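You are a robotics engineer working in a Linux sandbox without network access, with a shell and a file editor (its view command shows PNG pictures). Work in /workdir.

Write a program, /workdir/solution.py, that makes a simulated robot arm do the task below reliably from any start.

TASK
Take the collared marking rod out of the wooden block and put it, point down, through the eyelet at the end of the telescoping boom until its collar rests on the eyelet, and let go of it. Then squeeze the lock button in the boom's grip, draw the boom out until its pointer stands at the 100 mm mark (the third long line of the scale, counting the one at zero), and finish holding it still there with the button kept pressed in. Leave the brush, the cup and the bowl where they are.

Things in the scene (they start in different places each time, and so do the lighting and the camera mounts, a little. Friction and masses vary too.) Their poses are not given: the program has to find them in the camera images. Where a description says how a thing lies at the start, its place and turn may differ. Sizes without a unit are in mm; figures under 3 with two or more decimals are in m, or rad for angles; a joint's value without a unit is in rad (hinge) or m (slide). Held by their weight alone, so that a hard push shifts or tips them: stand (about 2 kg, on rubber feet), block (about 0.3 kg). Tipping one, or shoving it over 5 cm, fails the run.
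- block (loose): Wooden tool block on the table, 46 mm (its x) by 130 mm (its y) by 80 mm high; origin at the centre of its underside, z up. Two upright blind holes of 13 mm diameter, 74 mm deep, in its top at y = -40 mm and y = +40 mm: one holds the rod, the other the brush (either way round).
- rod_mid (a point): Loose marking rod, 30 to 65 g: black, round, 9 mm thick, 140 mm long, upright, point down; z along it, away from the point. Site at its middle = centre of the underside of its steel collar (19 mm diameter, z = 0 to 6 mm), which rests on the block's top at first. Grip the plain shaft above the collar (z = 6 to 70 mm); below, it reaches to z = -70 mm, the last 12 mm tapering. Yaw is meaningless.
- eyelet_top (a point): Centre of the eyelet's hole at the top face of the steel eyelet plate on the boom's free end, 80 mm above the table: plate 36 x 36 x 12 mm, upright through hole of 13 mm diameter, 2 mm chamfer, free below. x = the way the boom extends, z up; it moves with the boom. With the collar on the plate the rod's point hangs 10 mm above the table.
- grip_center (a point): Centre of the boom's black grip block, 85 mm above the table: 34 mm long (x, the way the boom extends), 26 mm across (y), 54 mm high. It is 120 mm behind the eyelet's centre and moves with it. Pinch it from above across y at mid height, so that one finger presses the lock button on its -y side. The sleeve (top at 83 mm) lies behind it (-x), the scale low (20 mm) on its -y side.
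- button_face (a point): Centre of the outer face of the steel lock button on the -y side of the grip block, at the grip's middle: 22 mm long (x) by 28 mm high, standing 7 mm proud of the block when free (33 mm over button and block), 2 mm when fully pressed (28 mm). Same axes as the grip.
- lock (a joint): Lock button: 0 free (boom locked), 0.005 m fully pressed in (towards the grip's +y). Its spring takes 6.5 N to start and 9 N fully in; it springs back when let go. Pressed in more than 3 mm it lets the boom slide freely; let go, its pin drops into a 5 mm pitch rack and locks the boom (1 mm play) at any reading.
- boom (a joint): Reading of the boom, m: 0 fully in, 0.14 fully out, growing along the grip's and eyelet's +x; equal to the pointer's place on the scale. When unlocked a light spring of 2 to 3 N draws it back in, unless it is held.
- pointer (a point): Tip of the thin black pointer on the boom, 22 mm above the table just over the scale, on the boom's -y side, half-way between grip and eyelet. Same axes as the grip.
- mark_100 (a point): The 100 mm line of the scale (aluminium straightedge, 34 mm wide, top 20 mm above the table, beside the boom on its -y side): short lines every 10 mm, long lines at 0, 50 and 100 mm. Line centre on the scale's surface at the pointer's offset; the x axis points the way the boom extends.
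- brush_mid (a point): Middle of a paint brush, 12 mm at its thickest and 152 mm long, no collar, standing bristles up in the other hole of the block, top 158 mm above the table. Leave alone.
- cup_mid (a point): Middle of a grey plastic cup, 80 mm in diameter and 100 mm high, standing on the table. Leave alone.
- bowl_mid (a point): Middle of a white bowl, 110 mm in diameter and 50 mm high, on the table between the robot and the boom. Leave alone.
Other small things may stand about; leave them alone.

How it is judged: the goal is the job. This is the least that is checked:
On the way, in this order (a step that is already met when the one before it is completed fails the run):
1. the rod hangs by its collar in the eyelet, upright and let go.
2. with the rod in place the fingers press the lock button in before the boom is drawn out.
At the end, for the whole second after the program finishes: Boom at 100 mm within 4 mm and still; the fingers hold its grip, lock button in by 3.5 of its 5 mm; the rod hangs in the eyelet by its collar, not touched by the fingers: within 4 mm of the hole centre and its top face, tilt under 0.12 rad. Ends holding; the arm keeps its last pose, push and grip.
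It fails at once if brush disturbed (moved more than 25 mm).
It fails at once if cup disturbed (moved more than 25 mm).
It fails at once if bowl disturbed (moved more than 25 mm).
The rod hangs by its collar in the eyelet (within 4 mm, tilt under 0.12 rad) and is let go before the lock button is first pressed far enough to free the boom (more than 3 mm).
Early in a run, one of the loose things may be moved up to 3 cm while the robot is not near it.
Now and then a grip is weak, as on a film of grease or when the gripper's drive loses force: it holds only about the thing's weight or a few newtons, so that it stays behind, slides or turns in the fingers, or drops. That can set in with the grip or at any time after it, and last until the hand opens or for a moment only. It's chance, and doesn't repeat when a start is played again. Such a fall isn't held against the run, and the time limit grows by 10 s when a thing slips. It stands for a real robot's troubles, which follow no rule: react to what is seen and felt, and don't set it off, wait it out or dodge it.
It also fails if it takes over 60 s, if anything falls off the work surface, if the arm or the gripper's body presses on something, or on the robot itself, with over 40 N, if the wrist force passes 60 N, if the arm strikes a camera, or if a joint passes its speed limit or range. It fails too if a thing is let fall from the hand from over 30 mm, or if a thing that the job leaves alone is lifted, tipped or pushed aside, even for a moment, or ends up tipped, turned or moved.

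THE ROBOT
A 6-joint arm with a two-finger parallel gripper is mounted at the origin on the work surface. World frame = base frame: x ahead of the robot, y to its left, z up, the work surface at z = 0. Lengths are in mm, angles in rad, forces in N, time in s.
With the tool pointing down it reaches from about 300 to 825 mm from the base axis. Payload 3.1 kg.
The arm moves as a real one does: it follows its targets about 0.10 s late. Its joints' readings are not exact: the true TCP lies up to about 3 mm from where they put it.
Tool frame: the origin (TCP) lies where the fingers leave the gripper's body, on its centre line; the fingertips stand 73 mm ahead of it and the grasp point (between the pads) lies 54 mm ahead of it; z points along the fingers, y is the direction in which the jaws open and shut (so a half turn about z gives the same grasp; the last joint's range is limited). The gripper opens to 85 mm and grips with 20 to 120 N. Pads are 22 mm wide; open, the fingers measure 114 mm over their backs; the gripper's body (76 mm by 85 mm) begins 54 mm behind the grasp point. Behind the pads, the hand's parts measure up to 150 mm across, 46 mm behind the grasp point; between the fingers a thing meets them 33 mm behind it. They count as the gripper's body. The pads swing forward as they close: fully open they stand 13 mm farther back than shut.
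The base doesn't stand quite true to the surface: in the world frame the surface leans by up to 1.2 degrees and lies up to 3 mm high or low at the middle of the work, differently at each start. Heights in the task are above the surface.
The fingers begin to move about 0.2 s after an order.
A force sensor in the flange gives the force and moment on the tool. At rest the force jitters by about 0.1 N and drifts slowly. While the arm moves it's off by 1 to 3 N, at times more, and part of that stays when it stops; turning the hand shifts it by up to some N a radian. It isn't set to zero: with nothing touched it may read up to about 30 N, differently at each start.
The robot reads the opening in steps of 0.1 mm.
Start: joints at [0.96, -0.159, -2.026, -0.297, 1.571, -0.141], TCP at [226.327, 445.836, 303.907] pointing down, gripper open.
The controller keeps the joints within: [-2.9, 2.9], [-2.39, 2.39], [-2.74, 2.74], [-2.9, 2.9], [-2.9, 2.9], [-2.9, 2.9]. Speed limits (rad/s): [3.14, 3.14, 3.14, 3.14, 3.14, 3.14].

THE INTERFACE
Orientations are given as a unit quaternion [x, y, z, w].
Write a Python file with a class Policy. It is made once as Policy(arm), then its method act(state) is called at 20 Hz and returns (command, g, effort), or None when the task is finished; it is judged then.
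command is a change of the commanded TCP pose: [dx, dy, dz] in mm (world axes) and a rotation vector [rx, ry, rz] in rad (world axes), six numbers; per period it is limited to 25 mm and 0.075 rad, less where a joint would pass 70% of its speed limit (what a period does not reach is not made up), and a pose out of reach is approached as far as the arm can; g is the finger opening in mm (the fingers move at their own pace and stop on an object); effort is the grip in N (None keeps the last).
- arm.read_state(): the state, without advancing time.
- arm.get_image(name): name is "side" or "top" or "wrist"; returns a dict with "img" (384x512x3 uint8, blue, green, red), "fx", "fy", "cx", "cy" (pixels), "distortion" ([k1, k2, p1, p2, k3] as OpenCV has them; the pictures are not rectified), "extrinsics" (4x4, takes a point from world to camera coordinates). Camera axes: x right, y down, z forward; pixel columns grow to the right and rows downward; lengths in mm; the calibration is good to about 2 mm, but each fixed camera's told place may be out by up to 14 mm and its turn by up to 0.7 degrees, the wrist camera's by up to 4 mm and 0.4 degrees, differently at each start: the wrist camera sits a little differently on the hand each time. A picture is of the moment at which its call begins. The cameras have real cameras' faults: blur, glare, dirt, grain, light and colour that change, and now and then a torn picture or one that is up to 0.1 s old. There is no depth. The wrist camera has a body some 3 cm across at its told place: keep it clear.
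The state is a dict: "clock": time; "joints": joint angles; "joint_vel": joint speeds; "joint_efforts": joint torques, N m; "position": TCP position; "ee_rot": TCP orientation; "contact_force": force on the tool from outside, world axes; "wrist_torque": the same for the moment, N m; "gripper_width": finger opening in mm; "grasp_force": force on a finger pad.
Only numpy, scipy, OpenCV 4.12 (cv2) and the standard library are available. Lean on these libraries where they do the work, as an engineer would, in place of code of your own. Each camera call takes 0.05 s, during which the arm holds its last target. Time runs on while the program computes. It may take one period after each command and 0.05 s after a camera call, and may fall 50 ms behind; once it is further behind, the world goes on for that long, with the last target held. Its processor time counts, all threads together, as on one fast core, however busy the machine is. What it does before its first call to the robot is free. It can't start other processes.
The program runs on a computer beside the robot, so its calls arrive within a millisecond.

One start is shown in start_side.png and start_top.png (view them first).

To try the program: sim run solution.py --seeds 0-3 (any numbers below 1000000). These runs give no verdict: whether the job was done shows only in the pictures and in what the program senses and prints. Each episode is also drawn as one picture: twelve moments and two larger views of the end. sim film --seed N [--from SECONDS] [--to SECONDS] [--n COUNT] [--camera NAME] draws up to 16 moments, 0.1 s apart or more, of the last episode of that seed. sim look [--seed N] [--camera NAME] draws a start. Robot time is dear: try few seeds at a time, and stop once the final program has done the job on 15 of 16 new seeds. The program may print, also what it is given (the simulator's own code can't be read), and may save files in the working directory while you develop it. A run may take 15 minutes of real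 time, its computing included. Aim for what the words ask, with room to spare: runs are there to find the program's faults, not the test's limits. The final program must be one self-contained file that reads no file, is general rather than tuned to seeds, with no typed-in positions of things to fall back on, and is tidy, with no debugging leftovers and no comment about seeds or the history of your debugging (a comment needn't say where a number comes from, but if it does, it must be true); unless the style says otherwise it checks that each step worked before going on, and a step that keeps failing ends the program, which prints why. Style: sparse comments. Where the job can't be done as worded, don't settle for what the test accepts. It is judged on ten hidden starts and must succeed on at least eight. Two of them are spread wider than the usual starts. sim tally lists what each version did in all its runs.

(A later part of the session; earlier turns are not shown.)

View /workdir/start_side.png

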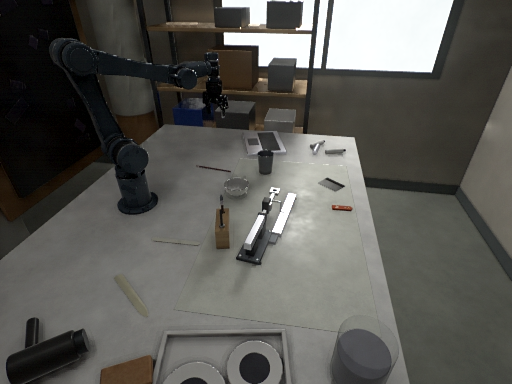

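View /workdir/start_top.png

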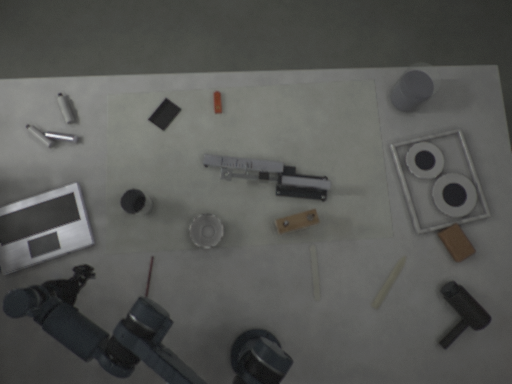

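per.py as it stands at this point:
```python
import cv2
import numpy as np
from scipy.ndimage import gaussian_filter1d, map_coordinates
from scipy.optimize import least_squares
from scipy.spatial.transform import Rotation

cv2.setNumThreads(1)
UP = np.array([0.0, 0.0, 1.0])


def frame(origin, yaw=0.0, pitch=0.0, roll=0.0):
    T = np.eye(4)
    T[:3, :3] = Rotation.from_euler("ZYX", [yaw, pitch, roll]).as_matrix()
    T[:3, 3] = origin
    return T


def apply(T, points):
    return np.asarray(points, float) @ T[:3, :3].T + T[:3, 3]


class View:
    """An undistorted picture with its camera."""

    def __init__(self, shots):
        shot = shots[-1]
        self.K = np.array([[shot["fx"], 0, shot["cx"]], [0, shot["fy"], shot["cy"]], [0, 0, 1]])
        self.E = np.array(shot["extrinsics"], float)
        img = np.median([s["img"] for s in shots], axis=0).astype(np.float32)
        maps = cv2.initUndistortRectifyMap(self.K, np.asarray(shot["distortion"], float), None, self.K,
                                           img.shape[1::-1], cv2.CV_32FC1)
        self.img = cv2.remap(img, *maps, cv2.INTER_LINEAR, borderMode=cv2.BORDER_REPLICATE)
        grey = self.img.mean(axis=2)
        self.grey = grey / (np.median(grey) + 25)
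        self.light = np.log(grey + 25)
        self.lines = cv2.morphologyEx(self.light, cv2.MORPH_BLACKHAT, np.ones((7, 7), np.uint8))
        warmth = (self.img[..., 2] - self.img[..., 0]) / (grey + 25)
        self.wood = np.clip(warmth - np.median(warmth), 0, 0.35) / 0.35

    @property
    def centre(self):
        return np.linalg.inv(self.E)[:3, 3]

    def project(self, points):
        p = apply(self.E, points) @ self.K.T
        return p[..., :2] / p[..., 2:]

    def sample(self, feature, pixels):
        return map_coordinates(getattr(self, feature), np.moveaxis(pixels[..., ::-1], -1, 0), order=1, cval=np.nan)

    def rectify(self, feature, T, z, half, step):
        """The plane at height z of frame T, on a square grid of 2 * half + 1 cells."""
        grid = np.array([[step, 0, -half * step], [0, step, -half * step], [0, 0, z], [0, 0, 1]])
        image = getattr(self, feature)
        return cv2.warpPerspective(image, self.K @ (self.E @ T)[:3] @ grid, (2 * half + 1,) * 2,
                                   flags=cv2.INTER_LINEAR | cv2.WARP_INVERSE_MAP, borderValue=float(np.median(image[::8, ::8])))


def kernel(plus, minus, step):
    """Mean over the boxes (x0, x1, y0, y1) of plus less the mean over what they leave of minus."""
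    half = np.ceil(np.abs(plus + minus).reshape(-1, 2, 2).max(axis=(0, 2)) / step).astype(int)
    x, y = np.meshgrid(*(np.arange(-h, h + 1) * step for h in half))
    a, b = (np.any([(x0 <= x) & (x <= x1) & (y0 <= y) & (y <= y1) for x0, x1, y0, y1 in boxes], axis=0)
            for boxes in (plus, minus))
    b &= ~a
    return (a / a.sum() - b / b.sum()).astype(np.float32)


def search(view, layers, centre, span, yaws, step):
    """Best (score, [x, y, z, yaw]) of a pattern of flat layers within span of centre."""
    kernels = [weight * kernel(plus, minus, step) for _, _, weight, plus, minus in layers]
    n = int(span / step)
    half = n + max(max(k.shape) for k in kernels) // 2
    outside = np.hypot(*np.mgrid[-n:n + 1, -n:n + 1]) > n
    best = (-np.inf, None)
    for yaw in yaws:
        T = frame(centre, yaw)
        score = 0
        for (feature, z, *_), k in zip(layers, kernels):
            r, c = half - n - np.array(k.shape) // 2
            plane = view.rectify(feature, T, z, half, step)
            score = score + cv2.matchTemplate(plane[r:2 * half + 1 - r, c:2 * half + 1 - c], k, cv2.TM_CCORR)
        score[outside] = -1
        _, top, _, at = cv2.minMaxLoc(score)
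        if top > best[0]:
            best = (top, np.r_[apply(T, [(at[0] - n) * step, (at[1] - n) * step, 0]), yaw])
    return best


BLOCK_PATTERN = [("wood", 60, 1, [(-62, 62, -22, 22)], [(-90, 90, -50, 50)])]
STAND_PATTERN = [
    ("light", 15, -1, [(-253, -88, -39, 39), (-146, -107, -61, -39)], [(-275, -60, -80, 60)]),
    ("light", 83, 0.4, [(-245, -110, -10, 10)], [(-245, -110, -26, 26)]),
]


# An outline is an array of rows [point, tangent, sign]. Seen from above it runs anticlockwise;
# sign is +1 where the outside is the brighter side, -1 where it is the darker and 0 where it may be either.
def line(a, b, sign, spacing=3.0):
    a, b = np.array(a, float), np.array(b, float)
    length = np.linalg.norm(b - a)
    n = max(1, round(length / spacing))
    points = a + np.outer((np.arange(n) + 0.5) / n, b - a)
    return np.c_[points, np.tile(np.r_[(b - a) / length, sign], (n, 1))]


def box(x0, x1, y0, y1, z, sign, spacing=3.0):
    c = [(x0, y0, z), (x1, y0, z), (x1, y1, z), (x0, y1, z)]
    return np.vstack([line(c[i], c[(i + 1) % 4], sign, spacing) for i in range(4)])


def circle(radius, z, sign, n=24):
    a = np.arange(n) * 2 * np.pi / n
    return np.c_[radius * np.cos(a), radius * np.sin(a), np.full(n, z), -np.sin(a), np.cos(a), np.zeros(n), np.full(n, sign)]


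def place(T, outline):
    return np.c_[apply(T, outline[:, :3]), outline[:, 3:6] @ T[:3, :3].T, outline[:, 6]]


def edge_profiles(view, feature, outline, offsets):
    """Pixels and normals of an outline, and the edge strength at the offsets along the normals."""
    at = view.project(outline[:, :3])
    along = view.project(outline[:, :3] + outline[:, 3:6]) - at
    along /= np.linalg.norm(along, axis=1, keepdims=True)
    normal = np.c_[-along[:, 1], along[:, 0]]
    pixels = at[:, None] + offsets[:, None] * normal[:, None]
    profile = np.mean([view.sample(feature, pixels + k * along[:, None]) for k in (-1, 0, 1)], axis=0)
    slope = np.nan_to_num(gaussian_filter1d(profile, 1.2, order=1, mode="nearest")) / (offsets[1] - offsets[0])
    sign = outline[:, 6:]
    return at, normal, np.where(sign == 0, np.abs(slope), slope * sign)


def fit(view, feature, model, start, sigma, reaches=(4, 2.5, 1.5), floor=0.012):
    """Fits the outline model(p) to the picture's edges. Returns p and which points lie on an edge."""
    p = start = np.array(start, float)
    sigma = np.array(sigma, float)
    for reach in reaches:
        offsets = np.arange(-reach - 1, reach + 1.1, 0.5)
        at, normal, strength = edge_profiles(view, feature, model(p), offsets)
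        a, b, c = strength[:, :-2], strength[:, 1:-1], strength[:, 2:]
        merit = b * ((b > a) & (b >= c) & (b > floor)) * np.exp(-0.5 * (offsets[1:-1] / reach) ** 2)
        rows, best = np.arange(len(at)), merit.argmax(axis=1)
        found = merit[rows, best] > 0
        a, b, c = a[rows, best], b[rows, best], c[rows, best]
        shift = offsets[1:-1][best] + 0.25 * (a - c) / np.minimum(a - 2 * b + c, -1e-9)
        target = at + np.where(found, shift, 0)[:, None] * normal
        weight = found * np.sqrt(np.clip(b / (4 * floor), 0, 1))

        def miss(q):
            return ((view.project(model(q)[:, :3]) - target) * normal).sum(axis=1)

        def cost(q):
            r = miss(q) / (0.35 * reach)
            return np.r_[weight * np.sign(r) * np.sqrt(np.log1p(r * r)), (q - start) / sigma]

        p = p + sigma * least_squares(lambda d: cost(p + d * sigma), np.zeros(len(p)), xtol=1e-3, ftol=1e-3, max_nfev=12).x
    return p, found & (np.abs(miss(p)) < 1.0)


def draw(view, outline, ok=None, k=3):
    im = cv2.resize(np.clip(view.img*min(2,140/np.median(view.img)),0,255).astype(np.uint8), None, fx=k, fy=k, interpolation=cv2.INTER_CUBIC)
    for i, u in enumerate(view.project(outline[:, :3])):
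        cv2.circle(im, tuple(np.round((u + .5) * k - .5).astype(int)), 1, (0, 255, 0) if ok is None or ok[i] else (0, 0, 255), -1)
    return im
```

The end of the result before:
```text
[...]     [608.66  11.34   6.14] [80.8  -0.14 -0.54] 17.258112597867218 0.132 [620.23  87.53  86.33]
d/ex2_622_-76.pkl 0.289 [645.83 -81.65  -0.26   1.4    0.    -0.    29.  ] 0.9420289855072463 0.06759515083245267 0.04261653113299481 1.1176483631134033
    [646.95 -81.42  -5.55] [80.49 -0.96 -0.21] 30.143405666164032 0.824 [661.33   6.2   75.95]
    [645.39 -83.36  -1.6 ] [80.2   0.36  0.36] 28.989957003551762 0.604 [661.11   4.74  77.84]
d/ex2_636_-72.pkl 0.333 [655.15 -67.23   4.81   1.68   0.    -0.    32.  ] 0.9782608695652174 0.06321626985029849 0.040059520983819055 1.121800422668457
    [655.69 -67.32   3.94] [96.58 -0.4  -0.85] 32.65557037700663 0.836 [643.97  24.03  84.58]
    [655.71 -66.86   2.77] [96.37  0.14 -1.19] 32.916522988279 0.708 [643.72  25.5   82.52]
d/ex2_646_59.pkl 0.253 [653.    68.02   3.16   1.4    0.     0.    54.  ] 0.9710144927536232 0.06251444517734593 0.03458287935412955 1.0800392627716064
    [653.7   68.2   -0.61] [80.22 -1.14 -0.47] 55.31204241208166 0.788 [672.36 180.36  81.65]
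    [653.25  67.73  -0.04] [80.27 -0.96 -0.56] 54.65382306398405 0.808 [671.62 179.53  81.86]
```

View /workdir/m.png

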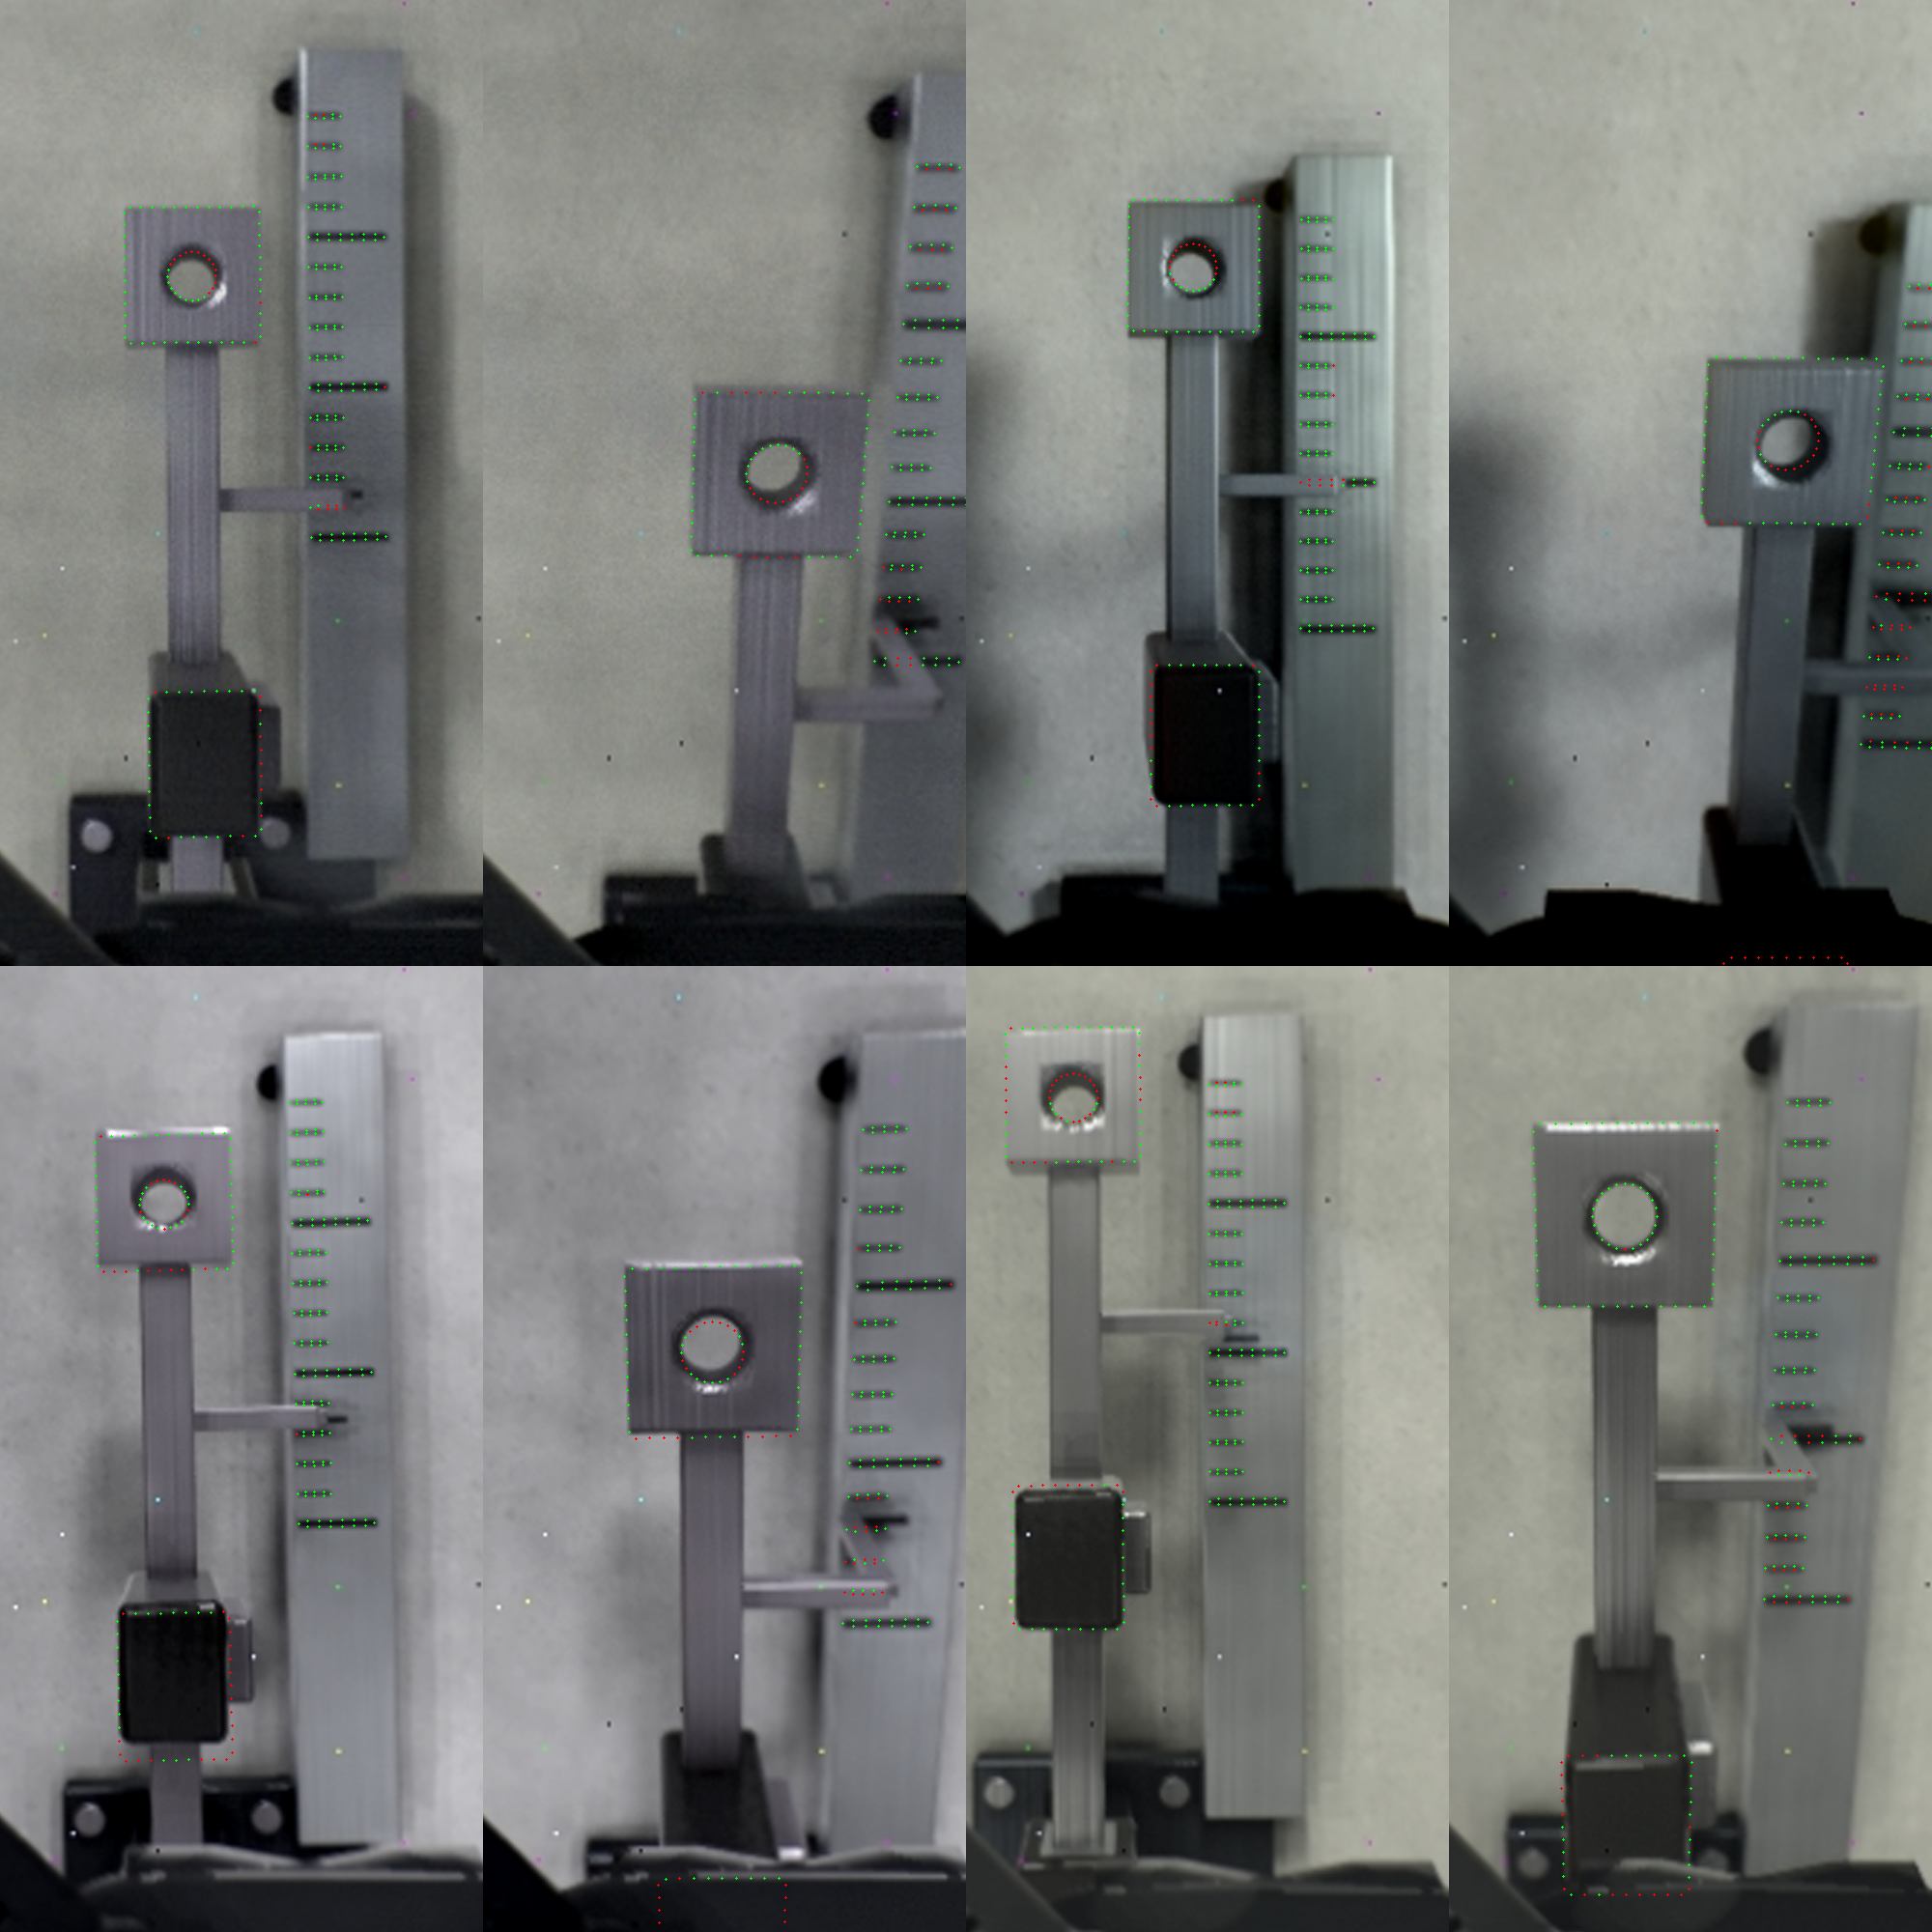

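```bash
cd /workdir; python3 - <<'E'
s=open('per.py').read()
s=s.replace("""    slope = np.nan_to_num(gaussian_filter1d(profile, 1.2, order=1, mode="nearest")) / (offsets[1] - offsets[0])
    sign = outline[:, 6:]
    return at, normal, np.where(sign == 0, np.abs(slope), slope * sign)
""","""    slope = gaussian_filter1d(profile, 1.2, order=1, mode="nearest") / STEP
    ridge = gaussian_filter1d(profile - profile.mean(axis=1, keepdims=True), 1.8, order=2, mode="nearest") / STEP ** 2
    kind = outline[:, 6:]
    strength = np.select([kind == EITHER, kind == STROKE], [np.abs(slope), 1.5 * ridge], slope * kind)
    return at, normal, np.nan_to_num(strength[:, 4:-4])
""").replace("""    pixels = at[:, None] + offsets[:, None] * normal[:, None]
""","""    pixels = at[:, None] + np.arange(-reach - 2.5, reach + 2.6, STEP)[:, None] * normal[:, None]
""").replace("def edge_profiles(view, feature, outline, offsets)","def edge_profiles(view, feature, outline, reach)")
s=s.replace("offsets = np.arange(-reach - 1, reach + 1.1, 0.5)","offsets = np.arange(-reach - 0.5, reach + 0.6, STEP)").replace("model(p), offsets)","model(p), reach)")
s=s.replace("cv2.setNumThreads(1)\n","cv2.setNumThreads(1)\nDARK, BRIGHT, EITHER, STROKE = 1, -1, 0, 2\nSTEP = 0.5\n")
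open('per.py','w').write(s)
E
cat > t3.py <<'E'
from per import *
import pickle,glob,time
np.set_printoptions(precision=2,suppress=True,linewidth=150)
def H(st):
    T=np.eye(4);T[:3,:3]=Rotation.from_quat(st['ee_rot']).as_matrix();T[:3,3]=st['position'];return T
def fingers(w,zt=60):
    h=w/2
    return np.vstack([line((11,-h,zt),(11,-h-7,zt),DARK,1.5)[1:-1],line((-9,-h,zt),(9,-h,zt),DARK,1.5),line((11,h+7,zt),(11,h,zt),DARK,1.5)[1:-1],line((9,h,zt),(-9,h,zt),DARK,1.5)])
out=[]
for f in sorted(glob.glob('d/ex2_*')):
    b,st,L=pickle.load(open(f,'rb'))
    l=L[1];v=View(l[1]);T=H(l[2])
    print((v.E@T)[:3,3],l[2]['gripper_width'])
    im=draw(v,place(T,fingers(l[2]['gripper_width'])),k=6)
    out.append(np.hstack([im[235*6:320*6,135*6:205*6],im[235*6:320*6,360*6:440*6]]))
cv2.imwrite('m.png',np.vstack([np.hstack(out[i:i+2]) for i in (0,2,4)]))
E
python3 t3.py
```

View /workdir/m.png

```text
[12.56 46.41 85.46] 85.0
[12.54 46.67 85.45] 85.0
[12.54 46.68 85.46] 85.0
[12.54 46.73 85.46] 85.0
[12.55 46.7  85.46] 85.0
[12.54 46.68 85.46] 85.0
```

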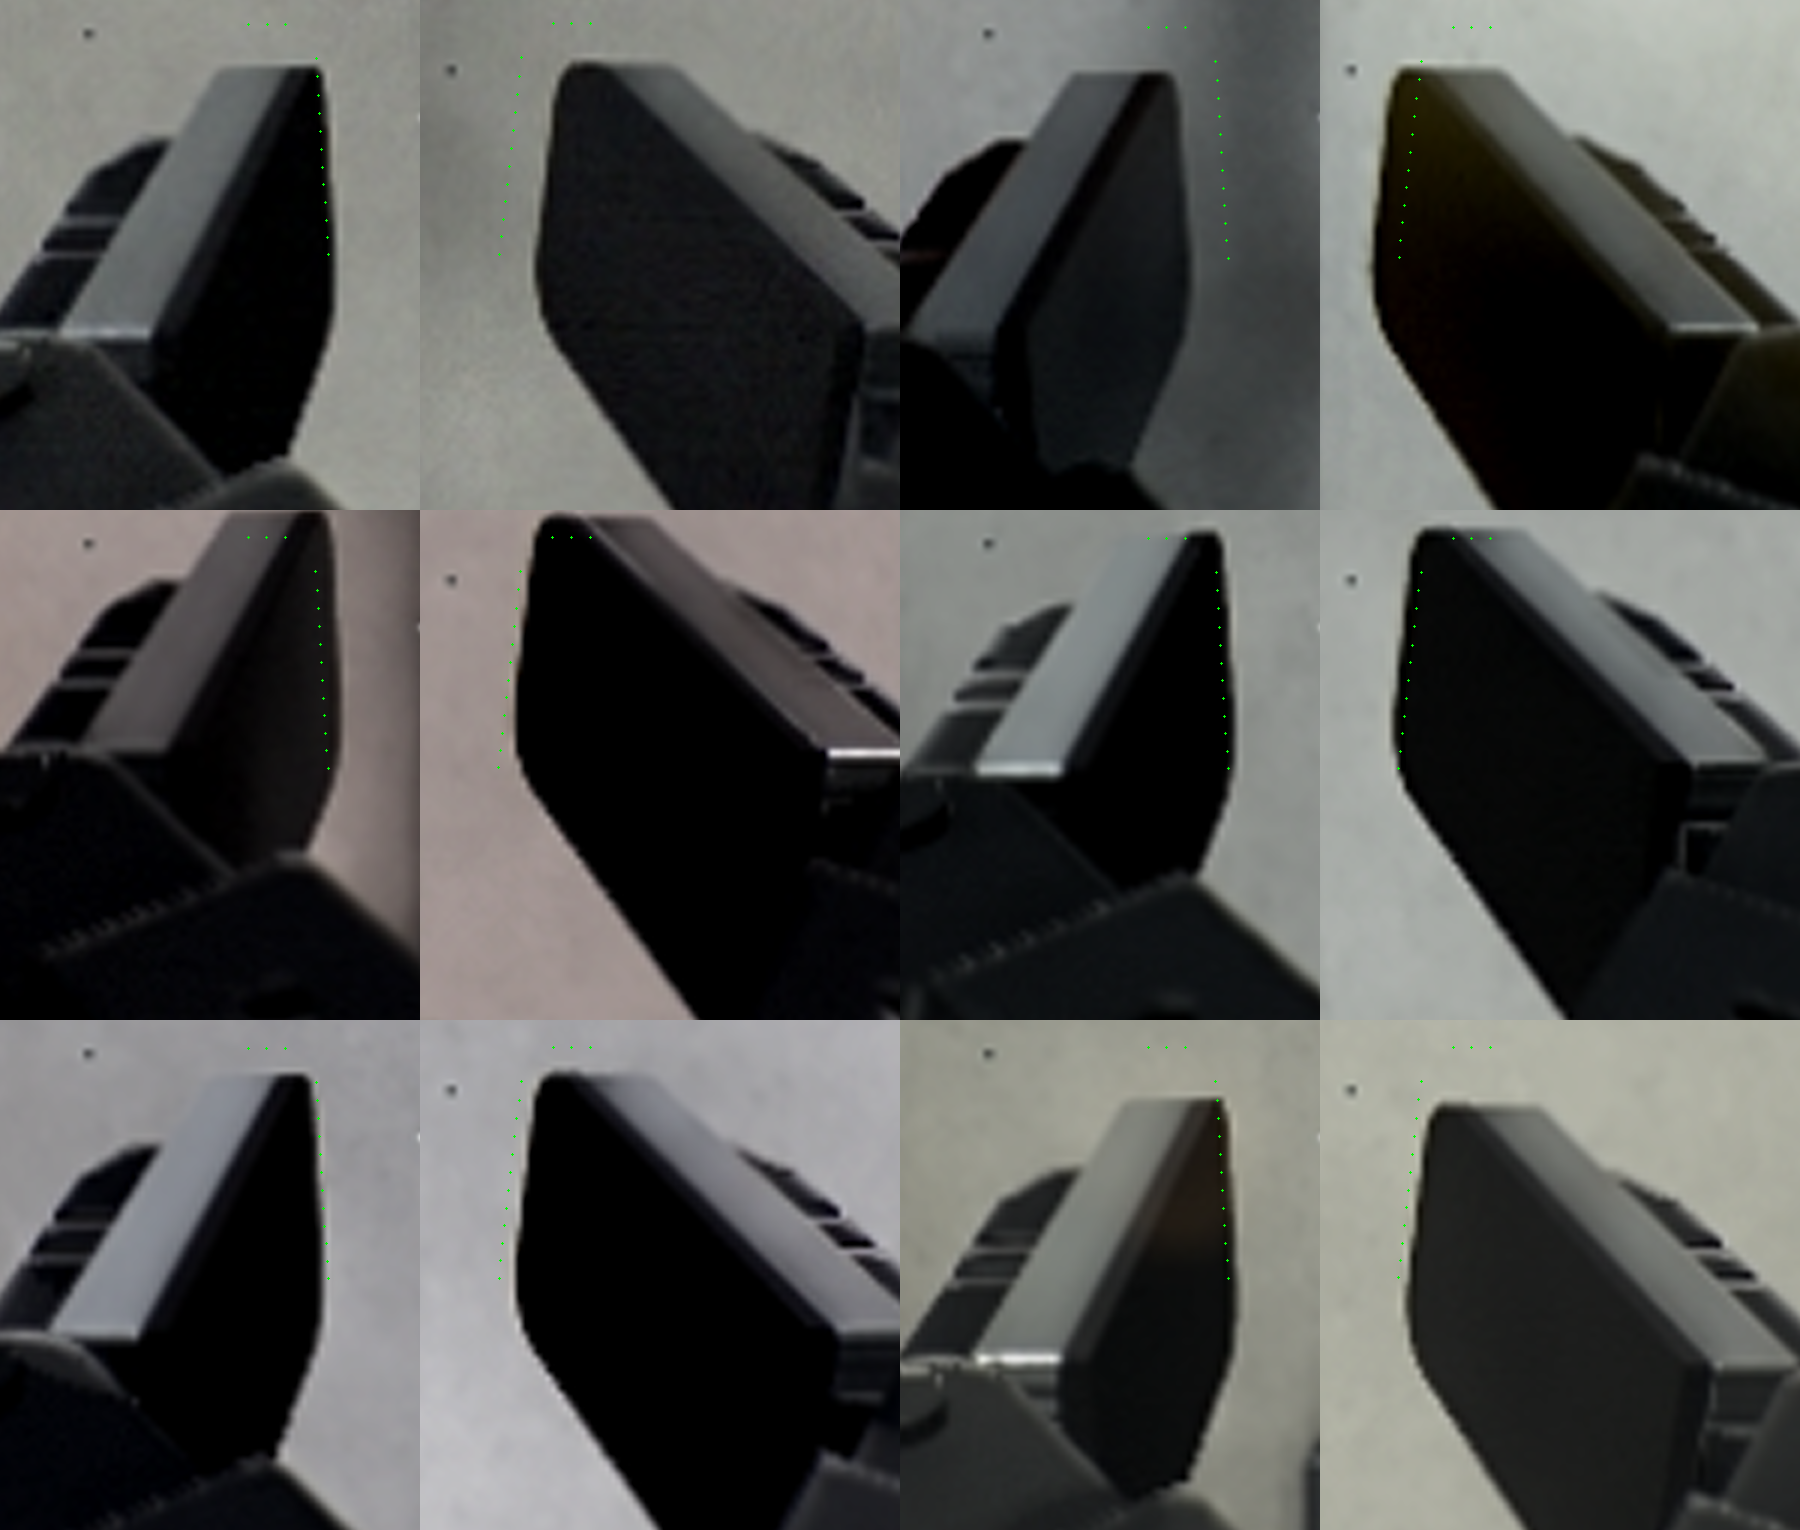

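```bash
cd /workdir; cat > t3.py <<'E'
from per import *
import pickle,glob,time
np.set_printoptions(precision=2,suppress=True,linewidth=150)
def H(st):
    T=np.eye(4);T[:3,:3]=Rotation.from_quat(st['ee_rot']).as_matrix();T[:3,3]=st['position'];return T
def fingers(w,zt=60,x=11):
    h=w/2
    left=[((x,-h-1,zt),(x,-h-4,zt)),((-7,-h,zt),(8,-h,zt)),((-x,-h,46),(-x,-h,56))]
    return np.vstack([line(a,b,DARK,1) for a,b in left]+[line(np.multiply(b,[1,-1,1]),np.multiply(a,[1,-1,1]),DARK,1) for a,b in left])
BLOCK_TOP=[("wood", 80, 1, [(-65, 65, -23, 23)], [(-75, 75, -33, 33)])]
def calib(l):
    v=View(l[1]);T=H(l[2])
    m=lambda d:place(T@frame(-d),fingers(l[2]['gripper_width']))
    d,ok=fit(v,'grey',m,[0,0,0],[3,3,3],(14,8,4,2,1.5),.03)
    return d,ok.mean()
def view(l,d):
    v=View(l[1]);T=H(l[2]);v.E=v.E@T@frame(-d)@np.linalg.inv(T);return v
if __name__=='__main__':
  out=[]
  for f in sorted(glob.glob('d/ex2_*')):
    b,st,L=pickle.load(open(f,'rb'))
    ds=[calib(l) for l in L[1:]];print(f,*[f'{d} {o:.2f}' for d,o in ds])
    d=ds[0][0]
    for dd in (d*0,d):
      r=[]
      for l in L[4:6]:
        v=view(l,dd)
        sc,c=search(v,BLOCK_TOP,b[:3],50,b[3]+np.radians(np.arange(-15,16,3)),2)
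        m=lambda q:place(frame(q[:3],q[3]),box(-65,65,-23,23,80,BRIGHT))
        q,ok=fit(v,'wood',m,c,[5,5,8,.05],(5,3,2),.04)
        r.append(q)
      T=H(L[4][2])
      print('    ',r[0],r[1],ok.mean(),'half diff in tool',T[:3,:3].T@(r[0]-r[1])[:3]/2)
E
python3 t3.py
```

```text
d/ex2_568_-71.pkl [-0.15 -1.33  3.47] 0.89 [-1.1  -1.39  3.63] 0.89 [-0.18 -1.24  3.36] 0.89 [-0.81 -1.49  3.45] 0.89 [-0.51 -1.33  3.35] 0.89
     [ 387.6  -225.8     6.32    1.28] [ 385.85 -225.12    6.8     1.28] 0.9741379310344828 half diff in tool [-0.02  0.94  0.24]
     [ 386.31 -225.48    2.85    1.28] [ 387.14 -225.44    3.34    1.28] 0.9741379310344828 half diff in tool [-0.16 -0.39  0.24]
d/ex2_582_27.pkl [0.99 2.62 1.25] 0.89 [0.49 2.64 1.3 ] 0.89 [1.24 2.61 1.21] 0.89 [0.26 2.45 1.22] 0.89 [1.   2.49 1.18] 0.89
     [ 424.31 -142.86    3.23    1.37] [ 430.63 -142.26    3.67    1.37] 0.9482758620689655 half diff in tool [-0.82 -3.06  0.21]
     [ 427.06 -142.32    2.      1.37] [ 427.88 -142.78    2.43    1.37] 0.9482758620689655 half diff in tool [ 0.16 -0.44  0.22]
d/ex2_596_2.pkl [-3.12 -1.07 -1.03] 0.89 [-3.06 -1.16 -0.78] 0.89 [-2.88 -0.99 -1.06] 0.89 [-3.39 -1.03 -1.6 ] 0.54 [-3.17 -1.35 -1.39] 0.89
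     [426.74 -60.35  -4.3    1.58] [424.92 -66.98  -1.27   1.58] 0.9827586206896551 half diff in tool [3.3  0.92 1.53]
     [425.68 -63.48  -3.28   1.58] [425.99 -63.86  -0.24   1.58] 0.9827586206896551 half diff in tool [ 0.18 -0.16  1.52]
d/ex2_622_-76.pkl [-1.42 -0.18 -2.55] 0.89 [-1.95 -0.14 -2.31] 0.89 [-1.13 -0.09 -2.49] 0.89 [-1.72 -0.31 -2.5 ] 0.89 [-1.44 -0.19 -2.52] 0.89
     [ 431.65 -216.43    5.32    1.39] [ 432.76 -219.41    1.17    1.38] 0.9741379310344828 half diff in tool [ 1.38 -0.79 -2.07]
     [ 431.24 -217.81    7.85    1.39] [ 433.18 -218.05    3.71    1.38] 0.9741379310344828 half diff in tool [-0.04 -0.98 -2.07]
d/ex2_636_-72.pkl [-0.77 -0.24  2.15] 0.89 [-0.91 -0.31  2.24] 0.89 [-0.48 -0.17  2.18] 0.89 [-1.16 -0.34  2.14] 0.89 [-0.81 -0.29  2.15] 0.89
     [ 467.43 -175.6    -3.      1.37] [ 467.95 -178.17   -0.1     1.37] 0.9310344827586207 half diff in tool [ 1.22 -0.48  1.45]
     [ 467.07 -176.31   -5.14    1.37] [ 468.32 -177.45   -2.23    1.37] 0.9310344827586207 half diff in tool [ 0.45 -0.71  1.46]
d/ex2_646_59.pkl [ 2.63 -0.64  0.15] 0.89 [ 2.7  -0.67  0.28] 0.89 [ 2.69 -0.69  0.17] 0.89 [ 2.28 -0.49  0.06] 0.89 [ 2.61 -0.52  0.31] 0.89
     [480.59 -32.12  -0.12   1.3 ] [479.43 -29.81  -0.96   1.3 ] 0.9913793103448276 half diff in tool [-0.89  0.94 -0.42]
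     [480.88 -29.43  -0.26   1.3 ] [479.13 -32.5   -1.11   1.3 ] 0.9913793103448276 half diff in tool [ 1.74  0.3  -0.42]
```

```bash
cd /workdir; cat > t2.py <<'E'
from t3 import *
TICKS=[(x-1,x+1,-67 if x%50==0 else -53,-42) for x in range(0,141,10)]
SCALE_PATTERN=[("lines",20,1,TICKS,[(-25,155,-72,-42)])]
def parts(g):
    t=[]
    for x in range(0,141,10):
        y0=g[2] if x%50==0 else g[1]
        t+=[line((x,-65 if x%50==0 else -52,20),(x,-43,20),STROKE,3),line((x-.1,y0,20),(x+.1,y0,20),DARK),line((x+.1,g[0],20),(x-.1,g[0],20),DARK)]
    t.append(line((-20,g[7],20),(140,g[7],20),EITHER,8))
    e=np.vstack([box(-18,18,-18,18,80,0,3)])
    gr=box(-g[3],g[3],-g[4],g[4],112+g[5],DARK,3.1)
    return np.vstack(t),place(frame([60,0,0]),e),place(frame([-60+g[6],0,0]),gr)
G0=np.array([-42,-53,-67,17,13,0,0,-74.]);P0=parts(G0)
def stand(p,P=P0):
    return place(frame(p[:3],*p[3:6]),np.vstack([P[0],place(frame([p[6],0,0]),np.vstack(P[1:]))]))
out=[]
for f in sorted(glob.glob('d/ex2_*')):
    b,st,L=pickle.load(open(f,'rb'))
    d=calib(L[1])[0];row=[];print(f)
    for l in L[1:3]:
        v=view(l,d);t=time.time()
        sc,c=search(v,SCALE_PATTERN,np.r_[st[:2],0],50,st[3]+np.radians(np.arange(-12,13,2)),1)
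        p=np.r_[c,0,0,0]
        nt=len(P0[0])
        p[:4],ok=fit(v,'grey',lambda q:stand(np.r_[q,0,0,0])[:nt],p[:4],[5,5,8,.05],(4,2.5,1.5))
        rs=np.arange(0,140.);scs=[]
        for r in rs:
            s=edge_profiles(v,'light',stand(np.r_[p[:6],r])[nt:],1)[2].max(1)
            scs.append(np.minimum(s,.08).mean())
        p[6]=rs[np.argmax(scs)]
        print('  ',round(sc,3),p,ok.mean(),max(scs),np.max(np.array(scs)[abs(rs-p[6])>6]),time.time()-t)
        q,ok=fit(v,'grey',lambda q:stand(q,parts(q[7:])),np.r_[p,G0],[5,5,8,.05,.008,.008,3]+[1,1,1,1,1,.01,1,1],(3,2,1.5))
        print('      ',q[:3],np.degrees(q[3:6]),q[6],ok.mean().round(2),apply(frame(q[:3],*q[3:6]),[q[6]+60,0,80]),q[7:])
        row.append(draw(v,stand(q,parts(q[7:])),ok)[100:1100,600:1100])
    out.append(np.hstack(row))
cv2.imwrite('m.png',np.vstack([np.hstack(out[:2]),np.hstack(out[4:])]))
E
python3 t2.py
```

```text
d/ex2_568_-71.pkl
   0.317 [596.53 -66.41   1.43   1.48   0.     0.    14.  ] 0.9345794392523364 0.06385773033011964 0.03918964993387331 0.5236880779266357
       [597.31 -66.51   1.31] [85.06 -0.17  0.34] 14.916938713663434 0.95 [604.2    7.85  81.53] [-41.49 -52.58 -67.4   16.54  12.39  -0.     0.28 -73.05]
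   0.238 [596.54 -67.52   0.51   1.48   0.     0.    15.  ] 0.8037383177570093 0.04749312673273042 0.03500779692430136 0.5555851459503174
Traceback (most recent call last):
  File "/workdir/t2.py", line 32, in <module>
    q,ok=fit(v,'grey',lambda q:stand(q,parts(q[7:])),np.r_[p,G0],[5,5,8,.05,.008,.008,3]+[1,1,1,1,1,.01,1,1],(3,2,1.5))
         ~~~^^^^^^^^^^^^^^^^^^^^^^^^^^^^^^^^^^^^^^^^^^^^^^^^^^^^^^^^^^^^^^^^^^^^^^^^^^^^^^^^^^^^^^^^^^^^^^^^^^^^^^^^^^^
  File "/workdir/per.py", line 161, in fit
    p = p + sigma * least_squares(lambda d: cost(p + d * sigma), np.zeros(len(p)), xtol=1e-3, ftol=1e-3, max_nfev=12).x
                    ~~~~~~~~~~~~~^^^^^^^^^^^^^^^^^^^^^^^^^^^^^^^^^^^^^^^^^^^^^^^^^^^^^^^^^^^^^^^^^^^^^^^^^^^^^^^^^^^^
  File "/workdir/per.py", line 161, in <lambda>
    p = p + sigma * least_squares(lambda d: cost(p + d * sigma), np.zeros(len(p)), xtol=1e-3, ftol=1e-3, max_nfev=12).x
                                            ~~~~^^^^^^^^^^^^^^^
  File "/workdir/per.py", line 158, in cost
    r = miss(q) / (0.35 * reach)
        ~~~~^^^
  File "/workdir/per.py", line 155, in miss
    return ((view.project(model(q)[:, :3]) - target) * normal).sum(axis=1)
             ~~~~~~~~~~~~~~~~~~~~~~~~~~~~~~^~~~~~~~
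ValueError: operands could not be broadcast together with shapes (195,2) (193,2)
```

```bash
cd /workdir; sed -i 's/gr=box(-g\[3\],g\[3\],-g\[4\],g\[4\],112+g\[5\],DARK,3.1)/gr=box(-17,17,-13,13,112+g[5],DARK,3.1);gr[:,0]*=g[3]\/17;gr[:,1]*=g[4]\/13/' t2.py; python3 t2.py; python3 - <<'E'
from t3 import *
for f in sorted(glob.glob('d/ex2_*'))[:4]:
    b,st,L=pickle.load(open(f,'rb'))
    for l in L[1:4]:
        g=[s['img'].mean(2)[:230,150:370].astype(np.float32) for s in l[1]]
        w=cv2.createHanningWindow(g[0].shape[::-1],cv2.CV_32F)
        T=np.linalg.inv(l[1][0]['extrinsics'])@[0,0,250,1]
        print(l[0],[np.round(cv2.phaseCorrelate(g[0].copy(),x.copy(),w)[0],2) for x in g[1:]],[(s['extrinsics']@T)[:3]-[0,0,250] for s in l[1][1:]],l[2]['joint_vel'].round(3).max())
E
```

```text
d/ex2_568_-71.pkl
   0.317 [596.53 -66.41   1.43   1.48   0.     0.    14.  ] 0.9345794392523364 0.06385773033011964 0.03918964993387331 0.34554028511047363
       [597.31 -66.51   1.31] [85.06 -0.17  0.34] 14.916978629559276 0.95 [604.2    7.85  81.53] [-41.49 -52.58 -67.4   16.54  12.39  -0.     0.28 -73.05]
   0.238 [596.54 -67.52   0.51   1.48   0.     0.    15.  ] 0.8037383177570093 0.04749312673273042 0.03500779692430136 0.3380255699157715
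       [596.66 -67.33   1.28] [84.92 -0.36  0.43] 14.712982454641622 0.69 [603.83   6.54  81.74] [-41.73 -52.65 -67.53  17.86  13.    -0.     0.86 -72.8 ]
d/ex2_582_27.pkl
   0.268 [620.87   1.57  -2.11   1.47   0.     0.    50.  ] 0.9345794392523364 0.07842543859121412 0.05126045913700837 0.3404371738433838
       [621.32   1.54  -1.74] [84.08  0.3  -0.06] 49.54542757252624 0.92 [632.59 110.92  77.69] [-41.82 -52.02 -67.25  16.49  13.56  -0.    -0.2  -73.34]
   0.215 [620.11   0.92  -2.44   1.47   0.     0.    50.  ] 0.7757009345794392 0.04142926249956323 0.030429911854633594 0.33476686477661133
       [620.05   1.5   -0.66] [84.5  -0.91  0.38] 51.85271670973275 0.63 [631.16 111.5   81.11] [-42.33 -52.85 -67.62  17.    13.     0.     0.   -73.19]
d/ex2_596_2.pkl
   0.338 [605.64   8.26   1.91   1.39   0.     0.    19.  ] 0.8878504672897196 0.07397913578378583 0.04804672039314281 0.33301568031311035
       [606.32   8.15   0.91] [79.79 -0.36 -0.06] 19.353026966711955 0.94 [620.23  85.76  81.41] [-42.24 -52.65 -67.47  16.58  12.44  -0.     0.31 -73.04]
   0.3 [579.7   19.91   0.19   1.39   0.     0.    19.  ] 0.9626168224299065 0.048621308163827176 0.03157196606690869 0.3354470729827881
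       [579.53  20.09   0.14] [79.54 -0.39 -0.04] 19.227756609772886 0.8 [593.76  97.47  80.68] [-42.25 -52.89 -67.69  16.52  13.12   0.    -0.48 -74.23]
d/ex2_622_-76.pkl
   0.336 [644.64 -83.24   1.24   1.4    0.     0.    29.  ] 0.8411214953271028 0.06528555577404278 0.04001951299743122 0.3870112895965576
       [645.29 -83.62   1.15] [80.35 -0.17  0.25] 28.461949065742687 0.97 [660.44   3.3   81.4 ] [-42.03 -52.82 -67.63  16.59  12.47  -0.     2.07 -72.67]
   0.255 [643.47 -83.46   1.38   1.39   0.     0.    29.  ] 0.7102803738317757 0.04580616560878319 0.030232087740035687 0.3424041271209717
       [645.14 -84.49   1.35] [80.19  0.31  0.15] 28.30607426565967 0.69 [660.47   2.91  80.87] [-41.72 -52.51 -67.55  17.    13.     0.     0.   -72.12]
d/ex2_636_-72.pkl
   0.338 [655.2  -67.54   2.27   1.68   0.     0.    34.  ] 0.9158878504672897 0.0631200562307048 0.036764859600753395 0.3440361022949219
       [655.13 -67.5    1.19] [96.47 -0.1  -0.76] 33.98369888578901 0.85 [643.5   25.63  81.35] [-42.45 -53.25 -68.21  16.35  12.57  -0.     1.31 -74.42]
   0.283 [655.61 -67.76   2.03   1.69   0.     0.    34.  ] 0.8878504672897196 0.04810489443269543 0.041202528058594576 0.3308525085449219
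       [655.45 -67.8    0.54] [96.48  0.05 -0.98] 33.25345819493189 0.75 [643.55  24.77  80.45] [-42.21 -53.26 -68.04  16.91  13.     0.    -0.09 -74.68]
d/ex2_646_59.pkl
   0.268 [652.78  70.65   3.72   1.4    0.     0.    53.  ] 0.9345794392523364 0.06237499348819256 0.035728169322300836 0.33244824409484863
       [653.03  70.36   3.29] [80.29  0.12 -0.1 ] 53.93459593122187 0.92 [672.14 182.85  83.05] [-42.22 -53.07 -67.81  16.19  12.34  -0.    -0.45 -73.58]
   0.22 [652.44  70.57   1.94   1.4    0.     0.    52.  ] 0.9065420560747663 0.06688888463430609 0.04780697711683854 0.33421993255615234
       [652.36  70.61   1.41] [80.19 -0.7  -0.14] 52.75888827224028 0.82 [671.22 180.78  82.78] [-42.28 -53.25 -68.23  16.7   12.11   0.    -0.31 -74.43]
stand [array([0.7 , 0.69]), array([0.57, 0.93])] [array([-0.02,  0.43,  0.01]), array([-0.03,  0.72,  0.01])] 0.009
eye [array([ 0.69, -0.69]), array([ 0.81, -1.29])] [array([ 0.15, -0.39, -0.31]), array([ 0.25, -0.95, -0.61])] 0.002
block [array([ 0.39, -0.05]), array([0.23, 0.27])] [array([-0.08, -0.  ,  0.08]), array([-0.19,  0.17,  0.18])] 0.008
stand [array([0.53, 0.05]), array([0.49, 0.06])] [array([-0.01,  0.09,  0.01]), array([-0.04,  0.07,  0.02])] 0.002
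eye [array([ 0.53, -1.11]), array([ 0.51, -1.9 ])] [array([ 0.02, -0.56, -0.33]), array([-0.01, -1.19, -0.64])] 0.002
block [array([0.51, 0.15]), array([0.49, 0.52])] [array([0.  , 0.11, 0.  ]), array([-0.05,  0.42,  0.07])] 0.012
stand [array([0.42, 0.06]), array([0.39, 0.07])] [array([-0.02,  0.04,  0.01]), array([-0.03,  0.05,  0.01])] 0.001
eye [array([0.91, 0.03]), array([1.2 , 0.23])] [array([ 0.21,  0.09, -0.18]), array([ 0.36,  0.19, -0.28])] 0.006
block [array([0.41, 0.65]), array([0.24, 1.09])] [array([-0.15,  0.51,  0.13]), array([-0.27,  0.91,  0.23])] 0.01
stand [array([0.53, 0.03]), array([0.5 , 0.11])] [array([-0.01,  0.06,  0.01]), array([-0.02,  0.1 ,  0.01])] 0.002
eye [array([ 0.43, -1.13]), array([ 0.41, -1.56])] [array([-0.01, -0.65, -0.36]), array([-0.02, -1.16, -0.64])] 0.002
block [array([0.43, 0.21]), array([0.21, 0.8 ])] [array([-0.04,  0.16,  0.02]), array([-0.19,  0.54,  0.1 ])] 0.009
```

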